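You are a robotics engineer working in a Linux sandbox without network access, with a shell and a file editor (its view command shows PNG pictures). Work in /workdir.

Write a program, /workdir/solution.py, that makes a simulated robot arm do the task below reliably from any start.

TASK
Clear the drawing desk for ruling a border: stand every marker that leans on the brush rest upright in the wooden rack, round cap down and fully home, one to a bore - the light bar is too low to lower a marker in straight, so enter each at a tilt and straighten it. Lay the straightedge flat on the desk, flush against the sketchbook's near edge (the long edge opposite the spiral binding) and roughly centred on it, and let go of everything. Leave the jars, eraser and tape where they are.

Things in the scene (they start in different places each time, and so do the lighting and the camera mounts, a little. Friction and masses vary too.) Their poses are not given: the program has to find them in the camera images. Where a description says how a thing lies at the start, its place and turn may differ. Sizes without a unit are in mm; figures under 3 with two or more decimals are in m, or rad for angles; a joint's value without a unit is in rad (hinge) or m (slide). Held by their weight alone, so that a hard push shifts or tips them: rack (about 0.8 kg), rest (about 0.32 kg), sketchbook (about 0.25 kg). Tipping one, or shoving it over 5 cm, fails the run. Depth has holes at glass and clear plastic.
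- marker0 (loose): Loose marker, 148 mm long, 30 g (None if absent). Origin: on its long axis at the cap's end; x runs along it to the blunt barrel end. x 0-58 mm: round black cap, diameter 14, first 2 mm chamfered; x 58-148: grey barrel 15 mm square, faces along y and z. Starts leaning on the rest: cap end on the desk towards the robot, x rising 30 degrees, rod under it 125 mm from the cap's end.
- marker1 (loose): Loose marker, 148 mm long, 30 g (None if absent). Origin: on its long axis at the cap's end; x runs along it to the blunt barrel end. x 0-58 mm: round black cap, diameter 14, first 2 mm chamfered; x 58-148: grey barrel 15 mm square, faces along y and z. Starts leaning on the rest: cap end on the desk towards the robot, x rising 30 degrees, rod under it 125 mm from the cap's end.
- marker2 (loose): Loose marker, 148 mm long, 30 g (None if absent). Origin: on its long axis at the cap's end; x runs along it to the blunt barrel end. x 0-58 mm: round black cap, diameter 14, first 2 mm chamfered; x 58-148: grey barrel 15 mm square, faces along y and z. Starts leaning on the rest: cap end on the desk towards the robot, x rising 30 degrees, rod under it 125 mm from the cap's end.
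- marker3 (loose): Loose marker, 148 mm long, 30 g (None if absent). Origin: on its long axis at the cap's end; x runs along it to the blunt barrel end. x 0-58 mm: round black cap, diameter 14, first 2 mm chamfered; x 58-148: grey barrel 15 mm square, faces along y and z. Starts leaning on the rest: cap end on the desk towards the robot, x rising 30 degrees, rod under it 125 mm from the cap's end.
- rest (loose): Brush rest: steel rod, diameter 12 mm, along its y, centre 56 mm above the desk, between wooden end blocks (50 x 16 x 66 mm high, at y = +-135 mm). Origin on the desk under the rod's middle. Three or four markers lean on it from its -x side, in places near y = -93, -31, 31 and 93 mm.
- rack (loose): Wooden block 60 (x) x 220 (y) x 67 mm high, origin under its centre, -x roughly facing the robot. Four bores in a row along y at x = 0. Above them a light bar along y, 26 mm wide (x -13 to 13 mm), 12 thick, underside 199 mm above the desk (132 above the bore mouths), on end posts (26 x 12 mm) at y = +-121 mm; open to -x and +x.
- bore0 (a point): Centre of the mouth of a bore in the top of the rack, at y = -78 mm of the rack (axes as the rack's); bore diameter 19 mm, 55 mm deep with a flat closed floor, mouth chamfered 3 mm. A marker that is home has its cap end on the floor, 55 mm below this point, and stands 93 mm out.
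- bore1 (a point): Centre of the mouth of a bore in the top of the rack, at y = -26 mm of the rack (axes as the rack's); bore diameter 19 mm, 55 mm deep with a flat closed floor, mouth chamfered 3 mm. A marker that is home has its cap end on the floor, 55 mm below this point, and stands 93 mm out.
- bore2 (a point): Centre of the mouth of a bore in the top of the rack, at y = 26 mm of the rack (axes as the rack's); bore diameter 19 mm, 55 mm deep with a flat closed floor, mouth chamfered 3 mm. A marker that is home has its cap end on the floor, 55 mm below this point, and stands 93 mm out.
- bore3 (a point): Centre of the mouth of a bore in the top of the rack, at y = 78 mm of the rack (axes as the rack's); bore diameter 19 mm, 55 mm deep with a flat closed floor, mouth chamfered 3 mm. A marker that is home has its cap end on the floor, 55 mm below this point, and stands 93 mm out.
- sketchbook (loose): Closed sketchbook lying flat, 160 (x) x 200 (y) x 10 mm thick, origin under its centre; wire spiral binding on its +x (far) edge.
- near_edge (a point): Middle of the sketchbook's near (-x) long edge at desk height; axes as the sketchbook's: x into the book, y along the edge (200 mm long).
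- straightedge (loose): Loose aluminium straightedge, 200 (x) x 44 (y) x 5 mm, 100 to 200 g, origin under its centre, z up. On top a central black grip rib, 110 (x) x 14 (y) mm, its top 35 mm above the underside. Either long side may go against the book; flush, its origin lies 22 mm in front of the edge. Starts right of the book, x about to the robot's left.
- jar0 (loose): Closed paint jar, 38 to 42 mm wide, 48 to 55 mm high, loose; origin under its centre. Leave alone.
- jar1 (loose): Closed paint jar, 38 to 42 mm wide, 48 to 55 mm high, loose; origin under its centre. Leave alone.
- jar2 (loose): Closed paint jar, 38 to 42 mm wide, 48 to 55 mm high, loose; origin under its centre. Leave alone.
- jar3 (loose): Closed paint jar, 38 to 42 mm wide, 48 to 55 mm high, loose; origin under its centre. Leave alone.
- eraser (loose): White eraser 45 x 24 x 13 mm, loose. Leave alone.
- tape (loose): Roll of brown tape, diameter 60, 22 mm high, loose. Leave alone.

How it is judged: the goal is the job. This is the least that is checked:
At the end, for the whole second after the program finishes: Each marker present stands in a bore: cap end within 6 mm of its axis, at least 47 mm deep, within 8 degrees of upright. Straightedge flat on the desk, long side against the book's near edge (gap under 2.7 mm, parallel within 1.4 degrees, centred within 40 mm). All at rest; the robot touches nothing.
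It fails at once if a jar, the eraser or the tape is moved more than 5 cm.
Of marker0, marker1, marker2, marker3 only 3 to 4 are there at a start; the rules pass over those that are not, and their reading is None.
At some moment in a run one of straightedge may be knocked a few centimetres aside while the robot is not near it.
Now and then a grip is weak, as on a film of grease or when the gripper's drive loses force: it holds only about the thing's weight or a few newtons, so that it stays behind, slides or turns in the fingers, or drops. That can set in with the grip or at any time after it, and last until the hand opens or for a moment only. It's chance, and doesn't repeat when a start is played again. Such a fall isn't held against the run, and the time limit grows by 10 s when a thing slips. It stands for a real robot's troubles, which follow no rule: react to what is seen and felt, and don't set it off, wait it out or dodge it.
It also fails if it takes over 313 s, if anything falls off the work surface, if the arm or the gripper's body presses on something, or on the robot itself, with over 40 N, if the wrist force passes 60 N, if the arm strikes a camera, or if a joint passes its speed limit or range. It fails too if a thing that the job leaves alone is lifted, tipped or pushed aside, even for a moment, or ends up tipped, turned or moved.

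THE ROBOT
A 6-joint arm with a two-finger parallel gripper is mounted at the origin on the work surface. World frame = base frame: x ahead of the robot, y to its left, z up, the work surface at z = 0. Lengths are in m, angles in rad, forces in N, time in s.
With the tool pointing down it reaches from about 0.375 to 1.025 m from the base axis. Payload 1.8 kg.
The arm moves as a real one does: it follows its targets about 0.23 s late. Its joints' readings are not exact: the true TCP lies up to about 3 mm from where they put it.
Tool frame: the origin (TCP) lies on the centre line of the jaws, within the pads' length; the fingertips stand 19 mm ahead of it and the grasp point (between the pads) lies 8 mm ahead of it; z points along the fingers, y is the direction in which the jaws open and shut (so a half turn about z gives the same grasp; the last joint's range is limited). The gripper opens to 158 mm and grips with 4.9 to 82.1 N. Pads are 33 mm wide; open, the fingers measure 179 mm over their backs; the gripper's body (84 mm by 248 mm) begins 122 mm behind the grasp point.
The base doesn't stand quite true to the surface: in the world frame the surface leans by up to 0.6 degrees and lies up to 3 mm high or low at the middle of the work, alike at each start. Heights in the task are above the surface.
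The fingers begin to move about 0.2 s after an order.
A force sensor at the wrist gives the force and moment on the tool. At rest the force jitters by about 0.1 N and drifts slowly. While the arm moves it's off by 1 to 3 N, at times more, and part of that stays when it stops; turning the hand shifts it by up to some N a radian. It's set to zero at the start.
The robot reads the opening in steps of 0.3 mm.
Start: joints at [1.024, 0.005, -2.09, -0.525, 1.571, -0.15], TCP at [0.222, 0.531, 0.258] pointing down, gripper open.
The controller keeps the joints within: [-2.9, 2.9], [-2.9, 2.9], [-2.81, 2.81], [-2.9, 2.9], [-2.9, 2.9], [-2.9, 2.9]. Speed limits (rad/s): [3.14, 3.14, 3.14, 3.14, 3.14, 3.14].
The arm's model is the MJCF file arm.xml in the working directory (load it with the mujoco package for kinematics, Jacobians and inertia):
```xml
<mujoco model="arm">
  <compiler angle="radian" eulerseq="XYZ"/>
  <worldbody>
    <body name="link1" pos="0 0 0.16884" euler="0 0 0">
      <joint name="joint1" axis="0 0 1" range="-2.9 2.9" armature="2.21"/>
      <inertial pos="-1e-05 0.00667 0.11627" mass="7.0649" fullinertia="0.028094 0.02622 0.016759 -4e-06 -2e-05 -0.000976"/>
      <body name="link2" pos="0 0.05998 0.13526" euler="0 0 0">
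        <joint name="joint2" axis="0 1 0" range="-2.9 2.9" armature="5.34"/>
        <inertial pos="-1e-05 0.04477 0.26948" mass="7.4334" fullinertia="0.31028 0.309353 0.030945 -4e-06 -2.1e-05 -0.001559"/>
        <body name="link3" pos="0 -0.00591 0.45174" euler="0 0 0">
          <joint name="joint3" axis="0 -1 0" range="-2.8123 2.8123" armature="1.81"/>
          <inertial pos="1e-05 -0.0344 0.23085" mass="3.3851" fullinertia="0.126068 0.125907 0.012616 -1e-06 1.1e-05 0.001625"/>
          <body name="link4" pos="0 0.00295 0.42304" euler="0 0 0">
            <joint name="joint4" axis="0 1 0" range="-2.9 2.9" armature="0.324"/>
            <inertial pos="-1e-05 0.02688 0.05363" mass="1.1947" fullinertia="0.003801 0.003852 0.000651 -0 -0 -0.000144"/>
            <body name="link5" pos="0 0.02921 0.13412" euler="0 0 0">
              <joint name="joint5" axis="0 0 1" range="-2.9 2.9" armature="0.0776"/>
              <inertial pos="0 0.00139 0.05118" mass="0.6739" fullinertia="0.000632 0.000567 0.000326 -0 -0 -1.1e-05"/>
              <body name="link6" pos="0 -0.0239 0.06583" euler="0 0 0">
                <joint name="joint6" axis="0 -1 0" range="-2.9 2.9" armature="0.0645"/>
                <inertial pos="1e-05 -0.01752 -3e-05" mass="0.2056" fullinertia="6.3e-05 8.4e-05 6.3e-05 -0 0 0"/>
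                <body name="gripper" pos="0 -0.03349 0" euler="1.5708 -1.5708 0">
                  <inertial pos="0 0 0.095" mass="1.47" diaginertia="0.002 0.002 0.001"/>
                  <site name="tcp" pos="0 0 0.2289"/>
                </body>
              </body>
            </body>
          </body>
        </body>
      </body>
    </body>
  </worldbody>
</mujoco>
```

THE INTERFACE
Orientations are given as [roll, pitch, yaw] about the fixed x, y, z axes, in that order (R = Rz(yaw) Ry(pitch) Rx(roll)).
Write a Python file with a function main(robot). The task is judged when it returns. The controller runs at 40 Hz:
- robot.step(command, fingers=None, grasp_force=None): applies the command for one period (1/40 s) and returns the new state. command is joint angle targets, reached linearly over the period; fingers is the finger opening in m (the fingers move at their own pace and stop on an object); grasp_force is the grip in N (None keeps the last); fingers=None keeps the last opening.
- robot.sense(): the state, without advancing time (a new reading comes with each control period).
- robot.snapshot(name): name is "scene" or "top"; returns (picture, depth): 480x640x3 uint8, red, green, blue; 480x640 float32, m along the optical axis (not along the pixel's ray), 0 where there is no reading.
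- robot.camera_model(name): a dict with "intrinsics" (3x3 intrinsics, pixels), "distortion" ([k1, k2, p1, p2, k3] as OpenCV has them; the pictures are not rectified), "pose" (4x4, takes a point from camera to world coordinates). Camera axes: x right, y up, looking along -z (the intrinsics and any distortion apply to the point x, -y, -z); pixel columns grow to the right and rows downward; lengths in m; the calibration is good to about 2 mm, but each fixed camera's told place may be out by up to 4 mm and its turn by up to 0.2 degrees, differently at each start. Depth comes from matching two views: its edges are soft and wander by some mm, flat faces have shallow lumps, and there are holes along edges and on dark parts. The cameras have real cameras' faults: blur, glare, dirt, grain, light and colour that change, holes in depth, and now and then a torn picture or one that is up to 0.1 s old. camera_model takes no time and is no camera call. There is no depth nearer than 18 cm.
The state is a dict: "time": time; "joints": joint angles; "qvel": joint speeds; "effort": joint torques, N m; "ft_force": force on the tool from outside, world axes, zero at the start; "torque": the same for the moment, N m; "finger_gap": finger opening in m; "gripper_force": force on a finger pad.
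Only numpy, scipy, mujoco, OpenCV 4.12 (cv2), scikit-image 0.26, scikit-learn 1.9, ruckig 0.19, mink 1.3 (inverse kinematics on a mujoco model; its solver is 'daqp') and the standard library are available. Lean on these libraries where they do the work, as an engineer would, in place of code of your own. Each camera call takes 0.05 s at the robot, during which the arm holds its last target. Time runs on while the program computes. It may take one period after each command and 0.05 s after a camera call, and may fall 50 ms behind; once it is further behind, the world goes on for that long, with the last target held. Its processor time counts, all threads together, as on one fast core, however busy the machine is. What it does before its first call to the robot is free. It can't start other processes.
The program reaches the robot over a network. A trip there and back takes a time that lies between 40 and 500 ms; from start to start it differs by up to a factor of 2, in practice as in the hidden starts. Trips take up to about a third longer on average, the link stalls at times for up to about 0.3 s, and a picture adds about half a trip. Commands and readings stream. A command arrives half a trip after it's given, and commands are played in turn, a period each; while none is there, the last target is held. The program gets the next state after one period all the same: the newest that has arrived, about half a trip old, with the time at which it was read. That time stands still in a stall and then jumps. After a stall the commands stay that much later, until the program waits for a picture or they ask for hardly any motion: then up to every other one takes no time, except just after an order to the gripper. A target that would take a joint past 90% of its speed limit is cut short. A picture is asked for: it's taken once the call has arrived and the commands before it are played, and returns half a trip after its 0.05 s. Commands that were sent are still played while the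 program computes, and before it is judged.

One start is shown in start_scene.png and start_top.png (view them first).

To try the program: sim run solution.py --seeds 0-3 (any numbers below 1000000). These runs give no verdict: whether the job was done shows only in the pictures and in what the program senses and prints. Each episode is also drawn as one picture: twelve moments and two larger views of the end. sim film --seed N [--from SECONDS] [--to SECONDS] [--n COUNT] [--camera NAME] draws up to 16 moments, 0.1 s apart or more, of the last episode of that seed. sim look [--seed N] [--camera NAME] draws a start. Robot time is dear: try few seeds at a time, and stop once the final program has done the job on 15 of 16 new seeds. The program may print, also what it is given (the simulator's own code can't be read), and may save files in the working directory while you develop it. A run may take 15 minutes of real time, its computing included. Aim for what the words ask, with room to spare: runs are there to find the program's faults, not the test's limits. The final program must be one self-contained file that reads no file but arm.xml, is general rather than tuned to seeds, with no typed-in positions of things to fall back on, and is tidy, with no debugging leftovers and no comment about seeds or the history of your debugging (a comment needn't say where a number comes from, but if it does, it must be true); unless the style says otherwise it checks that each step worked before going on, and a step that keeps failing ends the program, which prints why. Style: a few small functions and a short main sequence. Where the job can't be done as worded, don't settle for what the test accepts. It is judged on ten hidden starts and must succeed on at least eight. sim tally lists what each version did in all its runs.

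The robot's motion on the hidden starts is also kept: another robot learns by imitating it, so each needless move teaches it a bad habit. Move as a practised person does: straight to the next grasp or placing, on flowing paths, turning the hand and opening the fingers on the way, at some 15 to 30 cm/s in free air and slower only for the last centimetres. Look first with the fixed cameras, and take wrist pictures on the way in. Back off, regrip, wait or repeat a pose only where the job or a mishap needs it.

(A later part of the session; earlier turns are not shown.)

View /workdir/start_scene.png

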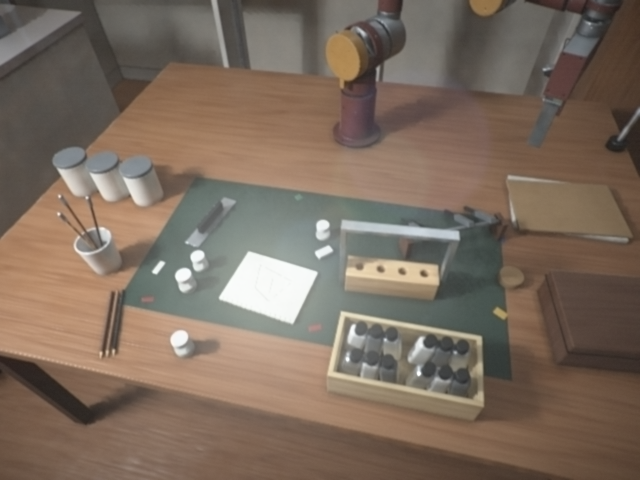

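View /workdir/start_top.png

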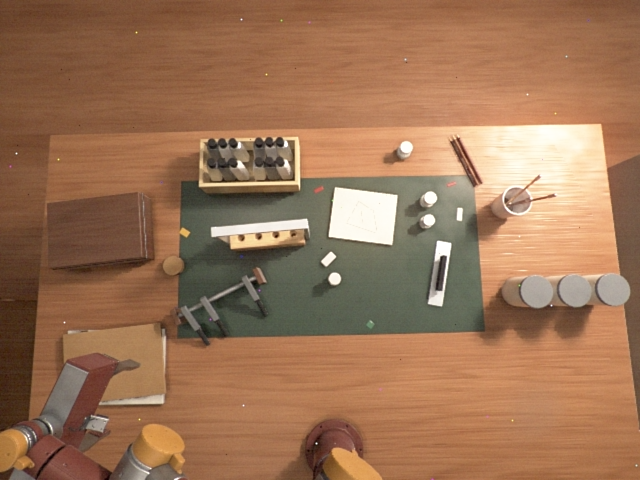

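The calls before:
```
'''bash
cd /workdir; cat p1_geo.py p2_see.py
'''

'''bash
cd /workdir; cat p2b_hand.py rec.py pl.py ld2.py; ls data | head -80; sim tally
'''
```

```text
"""Stand the markers in the rack and lay the straightedge against the sketchbook.

Poses are 4x4 matrices in the desk frame (the world frame levelled so that the desk is z = 0),
lengths are in m. A "hand" pose is the tool frame moved to the grasp point.
"""
from bisect import bisect
from collections import Counter
from dataclasses import dataclass
from itertools import product

import cv2
import mink
import mujoco
import numpy as np
from scipy import ndimage
from scipy.optimize import least_squares, linear_sum_assignment
from scipy.signal import find_peaks
from scipy.spatial.transform import Rotation, Slerp
from scipy.stats import theilslopes

cv2.setNumThreads(1)
DEG = np.pi / 180
inv = np.linalg.inv


class Mishap(Exception):
    """A step did not work; the scene has to be looked at again."""


# ---------------------------------------------------------------- geometry

def at(x=0.0, y=0.0, z=0.0, yaw=0.0):
    c, s = np.cos(yaw), np.sin(yaw)
    return np.array([[c, -s, 0, x], [s, c, 0, y], [0, 0, 1, z], [0, 0, 0, 1.0]])


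def pitched(angle):
    """A turn about y that raises the x axis by angle."""
    c, s = np.cos(angle), np.sin(angle)
    return np.array([[c, 0, -s, 0], [0, 1, 0, 0], [s, 0, c, 0], [0, 0, 0, 1.0]])


def carry(pose, points):
    return np.asarray(points) @ pose[:3, :3].T + pose[:3, 3]


def yaw_of(pose):
    return np.arctan2(-pose[0, 1], pose[1, 1])


def box(x, y, z):
    return np.array(list(product(x, y, z))) / 1000


def cylinder(axis, ends, radius, centre=(0, 0, 0)):
    turn = np.arange(16) * np.pi / 8
    rings = [(end, radius * np.cos(a), radius * np.sin(a)) for end in ends for a in turn]
    return (np.roll(rings, axis, axis=1) + centre) / 1000


def distance_to(parts, pose, points):
    """Distance of each point from the nearest part's bounding box; negative inside."""
    local = carry(inv(pose), points)
    beyond = np.array([np.maximum(part.min(axis=0) - local, local - part.max(axis=0)) for part in parts])
    return (np.linalg.norm(np.maximum(beyond, 0), axis=2) + np.minimum(beyond.max(axis=2), 0)).min(axis=0)


# Shapes: lists of convex parts, written in mm.
RACK = [box((-30, 30), (-110, 110), (0, 67)), box((-13, 13), (-127, 127), (199, 211))]
REST = [cylinder(1, (-127, 127), 6, (0, 0, 56)),
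        box((-25, 25), (-143, -127), (0, 66)), box((-25, 25), (127, 143), (0, 66))]
MARKER = [cylinder(0, (0.5, 58), 7), box((58, 148), (-7.5, 7.5), (-7.5, 7.5))]
BOOK = [box((-80, 80), (-100, 100), (0, 10))]
RULER = [box((-100, 100), (-22, 22), (0, 5)), box((-55, 55), (-7, 7), (5, 35))]
GRIPPER_BODY = [box((-58, 28), (-124, 124), (-237, -122)), box((-35, 35), (-35, 35), (-340, -237))]
FINGERS = [box((-17, 17), (-32, 32), (-122, 11))]
BORE_Y = (-0.078, -0.026, 0.026, 0.078)
RACK_TOP = 0.067
MARKER_WIDTH, RIB_WIDTH = 0.015, 0.014
GRASP_ALONG = 0.082    # where a marker is held, from the cap's end
# A marker's pose on the rest, in a frame on the desk under the rod.
LEANING = at(z=0.056) @ pitched(30 * DEG) @ at(x=-0.125, z=0.0135)


# ---------------------------------------------------------------- cameras

WINDOW = np.array([[0.15, -0.66], [0.95, 0.66]])    # the part of the desk that is searched
CELL = 0.004
GRID = tuple(np.round((WINDOW[1] - WINDOW[0]) / CELL).astype(int))


class Camera:
    def __init__(self, robot, name):
        model = robot.camera_model(name)
        self.robot, self.name = robot, name
        self.matrix, self.distortion = np.array(model["intrinsics"]), np.array(model["distortion"])
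        self.pose = np.array(model["pose"]) @ np.diag([1.0, -1, -1, 1])
        nodes = np.mgrid[:120, :160][::-1].transpose(1, 2, 0) * 4.0 + 1.5
        flat = cv2.undistortPoints(nodes.reshape(-1, 1, 2), self.matrix, self.distortion)
        flat = cv2.resize(flat.reshape(120, 160, 2).astype(np.float32), (640, 480))
        self.rays = np.dstack([flat, np.ones((480, 640), np.float32)])

    def project(self, points):
        """Pixels and depths of points."""
        local = (points - self.pose[:3, 3]) @ self.pose[:3, :3]
        x, y = local[..., 0] / local[..., 2], local[..., 1] / local[..., 2]
        k1, k2, p1, p2, k3 = self.distortion
        r2 = x * x + y * y
        gain = 1 + r2 * (k1 + r2 * (k2 + r2 * k3))
        bent = np.stack([x * gain + 2 * p1 * x * y + p2 * (r2 + 2 * x * x),
                         y * gain + 2 * p2 * x * y + p1 * (r2 + 2 * y * y)], -1)
        return bent * np.diag(self.matrix)[:2] + self.matrix[:2, 2], local[..., 2]

    def look(self):
        picture, depth = self.robot.snapshot(self.name)
        return View(self, picture.astype(np.float32), depth)


def sample(image, pixels, method=cv2.INTER_LINEAR):
    grid = pixels.reshape(-1, pixels.shape[-2], 2).astype(np.float32)
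    return cv2.remap(image, grid, None, method).reshape(pixels.shape[:-1] + image.shape[2:])


@dataclass
class View:
    camera: Camera
    picture: np.ndarray
    depth: np.ndarray

    def cloud(self, ceiling=0.23):
        """The measured points above the searched part of the desk, less those smeared off a nearer edge."""
        nearest = cv2.erode(np.where(self.depth > 0, self.depth, 9), np.ones((5, 5)))
        depth = np.where(self.depth < nearest + 0.07, self.depth, 0)
        points = cv2.transform(self.camera.rays * depth[..., None], self.camera.pose[:3])
        inside = cv2.inRange(points, (*WINDOW[0] + 1e-4, -0.03), (*WINDOW[1] - 1e-4, ceiling))
        return points.reshape(-1, 3)[np.flatnonzero(inside)]

    def behind(self, points):
        """How far behind each point the seen surface lies; NaN where there is no reading."""
        pixels, depth = self.camera.project(points)
        seen = sample(self.depth, pixels, cv2.INTER_NEAREST)
        return np.where(seen > 0, seen - depth, np.nan)


def desk_plane(view):
    """The desk's slopes along x and y and its height at the middle of the searched window."""
    middle = WINDOW.mean(axis=0)
    points = view.cloud(0.03)[::7].astype(float)
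    terms = np.c_[points[:, :2] - middle, np.ones(len(points))]
    plane = np.array([0, 0, np.median(points[:, 2])])
    for band in (0.01, 0.006, 0.005):
        near = np.abs(terms @ plane - points[:, 2]) < band
        plane = np.linalg.lstsq(terms[near], points[near, 2], rcond=None)[0]
    return plane


def levelling(plane):
    """The small motion that takes a plane (slope x, slope y, height) to z = 0."""
    middle, turn = WINDOW.mean(axis=0), np.eye(4)
    turn[:3, :3] = Rotation.from_rotvec([-plane[1], plane[0], 0]).as_matrix()
    return at(*middle) @ turn @ at(*-middle, -plane[2])


# ---------------------------------------------------------------- finding things

def height_map(points):
    """The highest point in each cell of the desk; NaN where there is none."""
    heights = np.full(GRID[0] * GRID[1], -1, points.dtype)
    row, column = ((points[:, :2] - WINDOW[0]) / CELL).astype(int).T
    np.maximum.at(heights, row * GRID[1] + column, points[:, 2])
    return np.where(heights > -1, heights, np.nan).reshape(GRID)


def footprint_distance(parts, x, y):
    """Signed distance from the parts' plan view."""
    return np.min([np.maximum(np.abs(x - part[:, 0].mean()) - np.ptp(part[:, 0]) / 2,
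                              np.abs(y - part[:, 1].mean()) - np.ptp(part[:, 1]) / 2) for part in parts], axis=0)


def match(solid, free, parts, yaws):
    """The pose whose footprint lies best on solid cells amid free ones, and its score (0 to 1)."""
    half = int((max(np.linalg.norm(part[:, :2], axis=1).max() for part in parts) + 0.022) / CELL)
    x, y = np.mgrid[-half:half + 1, -half:half + 1].astype(np.float32) * CELL
    maps = [np.pad(m.astype(np.float32), half) for m in (solid, free)]

    def best(yaws, left, upper, width, height):
        found = []
        crops = [m[upper:upper + height + 2 * half, left:left + width + 2 * half] for m in maps]
        for yaw in yaws:
            c, s = np.cos(yaw), np.sin(yaw)
            distance = footprint_distance(parts, c * x + s * y, c * y - s * x)
            kernels = (np.clip(0.5 - distance / CELL, 0, 1), np.clip(2 - np.abs(distance - 0.012) / CELL, 0, 1))
            inside, around = (cv2.matchTemplate(m, (k / k.sum()).astype(np.float32), cv2.TM_CCORR)
                              for m, k in zip(crops, kernels))
            _, score, _, (column, row) = cv2.minMaxLoc(inside * around ** 2)
            found.append((score, yaw, upper + row, left + column))
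        return max(found)

    if not solid.any():
        return np.eye(4), 0.0
    _, yaw, row, column = best(yaws, *cv2.boundingRect(solid.astype(np.uint8)))
    score, yaw, row, column = best(yaw + np.arange(-4, 5) * DEG, max(column - 3, 0), max(row - 3, 0), 7, 7)
    return at(*WINDOW[0] + (np.array([row, column]) + 0.5) * CELL, yaw=yaw), score


def locate(name, heights, parts, band, floor, yaw_span):
    """Rough pose of a thing whose top lies in a band of heights, with nothing above floor around it."""
    taken = (heights > floor) | (cv2.dilate(np.nan_to_num(heights), np.ones((5, 5))) > band[1] + 0.005)
    solid = ndimage.binary_closing((heights > band[0]) & (heights < band[1]))
    pose, score = match(solid, ~taken, parts, np.arange(-yaw_span, yaw_span + 1, 6) * DEG)
    if score < 0.3:
        raise Mishap(f"the {name} is not to be seen")
    return pose


def edge_marks(view, parts, pose, reach):
    """Finds the colour edge next to each stretch of the parts' outlines.

    Returns the stretches' middles (in the thing's frame), their normals in the picture,
    the edges' places along those normals (pixels) and weights.
    """
    stretches, lengths = [], []
    for part in parts:
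        pixels = view.camera.project(carry(pose, part))[0]
        hull = cv2.convexHull(pixels.astype(np.float32), returnPoints=False)[:, 0]
        for a, b in zip(hull, np.roll(hull, -1)):
            length = np.linalg.norm(pixels[b] - pixels[a])
            if length > 0.7:
                count, corner = int(np.ceil(length / 9)), min(1.2 / length, 0.3)
                shares = np.linspace(corner, 1 - corner, 5 * count)
                lengths += [length / count] * count
                stretches.extend((part[a] + shares[:, None] * (part[b] - part[a])).reshape(count, 5, 3))
    stretches = np.array(stretches)
    pixels = view.camera.project(carry(pose, stretches))[0]
    normals = (pixels[:, -1] - pixels[:, 0]) @ [[0, -1], [1, 0]]
    normals /= np.linalg.norm(normals, axis=1, keepdims=True)
    offsets = np.arange(-reach - 1, reach + 1.01, 0.25)
    profiles = sample(view.picture, pixels[:, :, None] + offsets[:, None] * normals[:, None, None]).mean(axis=1)
    slopes = np.linalg.norm(ndimage.gaussian_filter1d(profiles, 2, axis=1, order=1), axis=2)[:, 3:-3] * 4
    offsets = offsets[3:-3]
    is_peak = (slopes[:, 1:-1] >= slopes[:, :-2]) & (slopes[:, 1:-1] > slopes[:, 2:])
    merit = is_peak * slopes[:, 1:-1] * np.exp(-(offsets[1:-1] / reach) ** 2)
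    rows, peak = np.arange(len(slopes)), merit.argmax(axis=1) + 1
    before, top, after = (slopes[rows, peak + i] for i in (-1, 0, 1))
    offset = offsets[peak] + 0.125 * np.clip((before - after) / (before - 2 * top + after - 1e-6), -1, 1)
    hidden = (view.behind(carry(pose, stretches)) < -0.03).any(axis=1)
    # An edge on the desk is easily mistaken for that of a shadow or of the lit face above it.
    trust = np.where(carry(pose, stretches[:, 2])[:, 2] < 0.001, 0.3, 1)
    weights = trust * np.clip((top - 4) / 16, 0, 1) * is_peak.any(axis=1) * ~hidden * np.sqrt(np.array(lengths) / 9)
    return stretches[:, 2], normals, (pixels[:, 2] * normals).sum(axis=1) + offset, weights


def fit_outline(views, parts, pose_of, spread):
    """The parameters, zero give or take spread, with which pose_of puts the parts on the pictures' edges."""
    spread = np.array(spread)
    scaled = np.zeros(len(spread))

    def misfit(scaled):
        pose = pose_of(scaled * spread)
        return np.concatenate([scaled / 2] + [
            weights * ((view.camera.project(carry(pose, middles))[0] * normals).sum(axis=1) - places)
            for view, (middles, normals, places, weights) in zip(views, marks)])

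    for reach in (2.5, 1.5):
        marks = [edge_marks(view, parts, pose_of(scaled * spread), reach) for view in views]
        scaled = least_squares(misfit, scaled, loss="cauchy", f_scale=reach / 3, xtol=0.01, ftol=1e-3).x
    return scaled * spread


def refine(views, parts, pose, spread=0.004):
    """Improves the pose of a thing that stands on the desk."""
    def pose_of(shift):
        return pose @ at(shift[0], shift[1], yaw=shift[2])
    return pose_of(fit_outline(views, parts, pose_of, (spread, spread, 8 * spread)))


def find_rack(view):
    return refine([view], RACK, locate("rack", height_map(view.cloud()), RACK[1:], (0.19, 0.225), 0.15, 24))


def find_ruler(views, others):
    """The straightedge's pose, by its rib; others are points of things known not to be it."""
    points = np.vstack([view.cloud(0.06) for view in views])
    elsewhere = ndimage.binary_dilation(height_map(others) > 0.018, iterations=5)
    heights = np.where(elsewhere, np.nan, height_map(points))
    ruler = locate("straightedge", heights, RULER[1:], (0.026, 0.06), 0.026, 90)
    rib = points[distance_to([box((-45, 45), (-6, 6), (24, 52))], ruler, points) < 0]
    propped = np.percentile(rib[:, 2], 75) - 0.035
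    return refine(views, RULER, at(z=propped if propped > 0.004 else 0) @ ruler)


def leaning_markers(top, rest):
    """Poses of the markers that lean on the rest."""
    along = np.linspace(0.03, 0.105, 16)
    back = carry(LEANING, np.c_[along, 0 * along, 0 * along + 0.007])
    places, yaws = np.arange(-0.12, 0.12, 0.002), np.arange(-12, 13, 2) * DEG
    lines = np.array([carry(at(yaw=yaw), back) for yaw in yaws]) + (places[:, None] * [0, 1, 0])[:, None, None]
    errors = np.nan_to_num(top.behind(carry(rest, lines)), nan=0.012)
    scores = np.exp(-(errors / 0.014) ** 2).mean(axis=2)
    markers = []
    NOTE(peaks=np.sort(find_peaks(ndimage.gaussian_filter1d(scores.max(axis=1), 1), height=0, distance=10)[1]['peak_heights'])[-5:])
    for i in find_peaks(ndimage.gaussian_filter1d(scores.max(axis=1), 1), height=0.55, distance=10)[0]:
        foot = rest @ at(y=places[i], yaw=yaws[scores[i].argmax()])

        def pose_of(shift):
            return foot @ at(shift[0], shift[1], yaw=shift[2]) @ LEANING
        markers.append(pose_of(fit_outline([top], MARKER, pose_of, (0.001, 0.004, 4 * DEG))))
    return markers


def lies_as_expected(top, marker):
    """Whether the depth picture shows the barrel at this height and ending at this place."""
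    along = np.arange(0.06, 0.18, 0.002)
    gaps = top.behind(carry(marker, [[(x, y, 0.0075) for x in along] for y in (-0.002, 0, 0.002)]))
    end = 0.12 + 0.002 * (gaps[:, 30:] < 0.02).mean(axis=0).sum()
    return abs(end - 0.15) < 0.01 and (np.abs(gaps[:, :30] - 0.002) < 0.008).mean() > 0.5


def filled_bores(scene, rack):
    """The bores in which a marker stands."""
    filled = []
    for bore, y in enumerate(BORE_Y):
        lines = np.array([[(0.007, y + lean * (z - 0.03), z) for z in np.linspace(0.095, 0.15, 12)]
                          for lean in np.linspace(-0.1, 0.1, 9)])
        if (np.abs(scene.behind(carry(rack, lines))) < 0.025).mean(axis=1).max() > 0.6:
            filled.append(bore)
    return filled


def fallen_marker(views, points):
    """The pose of a marker that lies anyhow, from the points that nothing else explains."""
    solid = ndimage.binary_closing(np.isfinite(height_map(points)))
    plan, score = match(solid, ~solid, [box((-70, 70), (-7, 7), (0, 15))], np.arange(0, 180, 6) * DEG)
    if score < 0.2:
        raise Mishap("a marker is missing and not to be seen")
    x, y, z = carry(inv(plan), points).T
    slices = [(np.abs(x - middle) < 0.006) & (np.abs(y) < 0.008) for middle in np.arange(-0.054, 0.06, 0.012)]
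    ridge = np.array([(x[s].mean(), np.percentile(z[s], 80)) for s in slices if s.any()])
    slope, height = theilslopes(ridge[:, 1], ridge[:, 0], method="joint")[:2]
    flat = abs(slope) < 0.08 and height < 0.019
    middle = plan @ at(z=0.0075 if flat else height - 0.007) @ pitched(0 if flat else np.arctan(slope))
    ends = carry(middle, [[(side * x, 0, 0.004) for x in np.linspace(0.025, 0.06, 8)] for side in (-1, 1)])
    shades = sum(np.log(np.median(sample(view.picture, view.camera.project(ends)[0]), axis=(1, 2)) + 5)
                 * (np.nanmedian(np.nan_to_num(view.behind(ends)), axis=1) > -0.02).all() for view in views)
    if shades[0] > shades[1]:
        middle = middle @ at(yaw=np.pi)

    def pose_of(shift):
        return middle @ at(shift[0], shift[1], yaw=shift[2]) @ at(x=-0.074)
    return pose_of(fit_outline(views, MARKER, pose_of, (0.006, 0.003, 3 * DEG)))
```

```text

# The outer face of the gripper's body as each camera's depth shows it, in the hand's frame.
BODY_FACE = {"top": (0.025, 0, -0.1935), "scene": (0.025, 0, -0.186)}


def hand_error(views, hand):
    """Where the pictures show the hand, less where its joints put it."""
    errors = []
    for view in views:
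        points = carry(inv(hand), view.cloud(0.4)) - BODY_FACE[view.camera.name]
        points = points[(np.abs(points) < (0.016, 0.145, 0.065)).all(axis=1)]
        if len(points) < 1500:
            continue
        x = np.median(points[:, 0])
        points = points[np.abs(points[:, 0] - x) < 0.004]
        across = np.percentile(points[np.abs(points[:, 2]) < 0.03, 1], [2, 98])
        along = np.percentile(points[np.abs(points[:, 1]) > 0.06, 2], [4, 96])
        if abs(np.ptp(across) - 0.228) < 0.008 and abs(np.ptp(along) - 0.085) < 0.005:
            errors.append(hand[:3, :3] @ [x, across.mean(), along.mean()])
    return np.mean(errors, axis=0) if errors else np.zeros(3)


def slipped(marker, slips, points):
    """Points of a marker for each slip (along, sideways, across, turn about the grasp point)."""
    along, sideways, across, turn = slips.T[..., None]
    x, y, z = (np.asarray(points) / 1000 - (GRASP_ALONG, 0, 0)).T
    c, s = np.cos(turn), np.sin(turn)
    return carry(marker, np.stack([GRASP_ALONG + along + c * x - s * z, sideways + y, across + s * x + c * z], -1))


def marker_evidence(top, scene, marker, slips):
    """How well each slip agrees with the pictures: by depth (-1 to 1), and edge by edge (-1 to 1)."""
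    def brightening(view, points, outward, signed=True):
        here = view.camera.project(slipped(marker, slips, points))[0]
        normal = view.camera.project(slipped(marker, slips[[len(slips) // 2]], np.add(points, outward)))[0]
        normal = normal - here[len(slips) // 2]
        normal /= np.linalg.norm(normal, axis=-1, keepdims=True)
        rise = (sample(view.picture, here + normal) - sample(view.picture, here - normal)).mean(axis=1)
        rise = rise.mean(axis=-1) if signed else np.linalg.norm(rise, axis=-1) / 1.7
        return rise / (np.abs(rise) + 25)

    gaps = scene.behind(slipped(marker, slips, [(x, 0, -7) for x in range(8, 144, 9)]))
    solid = np.nan_to_num(np.where(gaps > 0.025, -1, np.exp(-(gaps / 0.009) ** 2))).mean(axis=1)
    ends = ~(scene.behind(slipped(marker, slips, [(x, 0, 7) for x in (153, 158, 163)])) < 0.02)
    row = (-3, 0, 3)
    edges = [brightening(scene, [(0.5, y, -5) for y in (-2, 0, 2)], (-1, 0, 0)),
             brightening(scene, [(x, 7, 0) for x in (5, 8, 11, 14)], (0, 1, 0)),
             brightening(scene, [(x, -7, 0) for x in (5, 8, 11, 14)], (0, -1, 0)),
             brightening(scene, [(148, y, 7.5) for y in row], (0, 0, -1)),
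             brightening(scene, [(148, y, -7.5) for y in row], (0, 0, 1)),
             brightening(top, [(148, y, 7.5) for y in row], (0, 0, 1), signed=False),
             brightening(top, [(148, y, -7.5) for y in row], (0, 0, 1), signed=False)]
    return solid - 0.3 * (1 - ends.mean(axis=1)), np.transpose(edges)


def held_marker(top, scene, marker):
    """The pose of the marker that is held near the rack and expected at marker; None if it is not seen."""
    random = np.random.default_rng(0)
    unit = np.array([0.001, 0.001, 0.001, DEG])
    slips = np.vstack([np.mgrid[-36:37:4, :1, -16:17:4, -30:31:3].reshape(4, -1).T,
                       random.normal(size=(1500, 4)) * (4, 1.5, 4, 0.7)]) * unit
    for spread in (1.8, 1.0, 0.5, 0.25, 0.0):
        solid, edges = marker_evidence(top, scene, marker, slips)
        moved = (slips / unit / (10, 4, 10, 1.5)) ** 2
        order = np.argsort(0.6 * (moved / (1 + moved)).sum(axis=1) - 3 * solid - edges.sum(axis=1))
        slip, solid, edges = slips[order[0]], solid[order[0]], edges[order[0]]
        slips = np.repeat(slips[order[:40]], 30, axis=0) + random.normal(size=(1200, 4)) * spread * unit
    NOTE(slip=slip, solid=solid, edges=edges)
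    if solid < 0.25 or edges.mean() < 0.2:
        return None
    return marker @ at(GRASP_ALONG + slip[0], slip[1], slip[2]) @ pitched(slip[3]) @ at(-GRASP_ALONG)


import pickle as _p, time as _t, traceback as _tb
_L=[];INJECT=None
def NOTE(**k):
    _L.append(('note',k));t=([0]+[e[4]['time'] for e in _L[-60:] if e[0]=='step'])[-1]
    if 'slip' in k:print(' t%.1f slip'%t,k['slip']*[1e3,1e3,1e3,57.3],'solid %.2f'%k['solid'],(k['edges']*100).astype(int))
    if 'flush' in k:print(' t%.1f flush'%t,k['flush'],round(k['skew'],2),'book moved',[(inv(e[1]['book'])@k['book2'])[:2,3]*1000 for e in _L if e[0]=='note' and 'place' in e[1]][-1:])
    if 'rooms' in k:print('  rooms',len(k['rooms']),np.array(k['rooms'][-3:])*1000)
    if 'grasp' in k:print('  grasp',k['held'][:3,3]*1000,k['grasp'][:3,2])
    if 'stray' in k:print(' t%.1f stray'%t,k['stray'][:3,3],k['stray'][:3,0],k['room'])
class _Rec:
    def __init__(s,r): s.r=r;s.n=0;s.k=0;s.rng=np.random.default_rng(int(_t.time()*1e3)+int(r.camera_model('top')['pose'][0,3]*1e6));s.t0=None
    def sense(s): return s.r.sense()
    def camera_model(s,n): return s.r.camera_model(n)
    def step(s,c,f=None,g=None):
        s.n+=1
        if INJECT:
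            if f==0 and g==MARKER_GRIP:
                s.k+=1
                if s.k in INJECT[0]: s.t0=s.n+int(s.rng.uniform(*INJECT[1])*40);s.dur=int(s.rng.choice(INJECT[2]));print('inject in',(s.t0-s.n)/40,s.dur)
            if s.t0 and s.n==s.t0:f=INJECT[3]
            if s.t0 and s.n==s.t0+s.dur:f=0.0
        st=s.r.step(c,f,g); _L.append(('step',np.array(c),f,g,st)); return st
    def snapshot(s,n):
        o=s.r.snapshot(n); _L.append(('snap',n,o,s.r.sense())); return o
_main=main
def main(robot):
    np.set_printoptions(precision=2,suppress=True,linewidth=200)
    ms={n:robot.camera_model(n) for n in('top','scene')}
    name='data/r_%d.pkl'%(ms['top']['pose'][0,3]*1e6)
    print(name)
    try: _main(_Rec(robot))
    except Exception: print(_tb.format_exc())
    finally: _p.dump((ms,_L),open(name,'wb'))
import sys,pickle,numpy as np,cv2,kin
ims=[]
for n in sys.argv[1:]:
    ms,L=pickle.load(open('data/r_%s.pkl'%n,'rb'));S=[e[4] for e in L if e[0]=='step']
    t=np.array([s['time'] for s in S]);F=np.array([s['ft_force'] for s in S]);P=np.array([kin.fk(s['joints'])[0] for s in S])
    W=1900;im=np.full((420,W,3),255,np.uint8);k=W/t[-1]
    for x in range(0,int(t[-1]),2):cv2.line(im,(int(x*k),0),(int(x*k),420),(230,230,230));cv2.putText(im,str(x),(int(x*k),415),0,.4,(0,0,0))
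    for y in range(-5,15,5):cv2.line(im,(0,140-y*10),(W,140-y*10),(200,200,200))
    def pl(v,c):cv2.polylines(im,[np.c_[t*k,v].astype(np.int32)],False,c,1)
    for i,c in enumerate([(0,0,255),(0,160,0),(255,0,0)]):pl(140-F[:,i]*10,c)
    pl(400-P[:,2]*800,(0,0,0));pl(400-np.array([s['finger_gap'] for s in S])*1500,(0,140,255));pl(400-np.array([s['gripper_force'] for s in S])*4,(200,0,200))
    for e in L:
        if e[0]=='snap':cv2.circle(im,(int(e[3]['time']*k),10),3,(0,0,0),-1)
    cv2.putText(im,n,(0,30),0,.6,(0,0,0));ims.append(im)
cv2.imwrite('pics/t.png',np.vstack(ims))
import time,pickle,glob,sys,os
exec(open('core.py').read()); NOTE=lambda **k:None
src=open('t1.py').read();exec(src[src.index('np.set_print'):src.index("if __name__")])
def run(n):
    ms,L=pickle.load(open('data/r_%s.pkl'%n,'rb'));cams=[e[1]['cams'] for e in L if e[0]=='note' and 'cams' in e[1]][0];C={}
    for k,T in zip(('top','scene'),cams):C[k]=Camera(Fake({k+'_m':ms[k]}),k);C[k].pose=T
    S=[View(C[e[1]],e[2][0].astype(np.float32),e[2][1]) for e in L if e[0]=='snap']
    return [S[i:i+2] for i in range(0,len(S),2)],[e[1] for e in L if e[0]=='note'],L
g_1799223997524.pkl
g_1799223997590.pkl
g_1799223997629.pkl
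g_1799223997819.pkl
g_1799224156927.pkl
g_1799224156945.pkl
g_1799224156963.pkl
g_1799224157004.pkl
g_1799224163843.pkl
g_1799224163984.pkl
g_1799224164306.pkl
g_1799224164363.pkl
g_1799224171444.pkl
g_1799224171482.pkl
g_1799224171484.pkl
g_1799224171512.pkl
old
probe.pkl
r_457862.pkl
r_462263.pkl
r_468822.pkl
r_474106.pkl
r_479993.pkl
r_486988.pkl
version 1, grab.py: 16 runs, on seeds 0-15; peak wrist force 1 N, highest fall 0 mm, largest shift of a thing to be left alone 0 mm
version 2, probe.py: 1 runs, on seeds 0; peak wrist force 1 N, highest fall 0 mm, largest shift of a thing to be left alone 0 mm
version 3, dev.py: 3 runs, on seeds 0-2; peak wrist force 7 N, highest fall 0 mm, largest shift of a thing to be left alone 0 mm
version 4, dev.py: 8 runs, on seeds 0-7; peak wrist force 19 N, highest fall 1 mm, largest shift of a thing to be left alone 4 mm
version 5, dev.py: 4 runs, on seeds 0-3; peak wrist force 31 N, highest fall 2 mm, largest shift of a thing to be left alone 30 mm
version 6, inj.py: 4 runs, on seeds 4-7; peak wrist force 14 N, highest fall 117 mm, largest shift of a thing to be left alone 2 mm
version 7, inj.py: 4 runs, on seeds 5-8; peak wrist force 24 N, highest fall 86 mm, largest shift of a thing to be left alone 67 mm
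version 8, inj.py: 4 runs, on seeds 8-11; peak wrist force 14 N, highest fall 65 mm, largest shift of a thing to be left alone 34 mm
version 9, inj2.py: 4 runs, on seeds 12-15; peak wrist force 11 N, highest fall 14 mm, largest shift of a thing to be left alone 1 mm
version 10, dev.py: 6 runs, on seeds 100-105; peak wrist force 23 N, highest fall 3 mm, largest shift of a thing to be left alone 0 mm
The program as it stands hasn't run.
```

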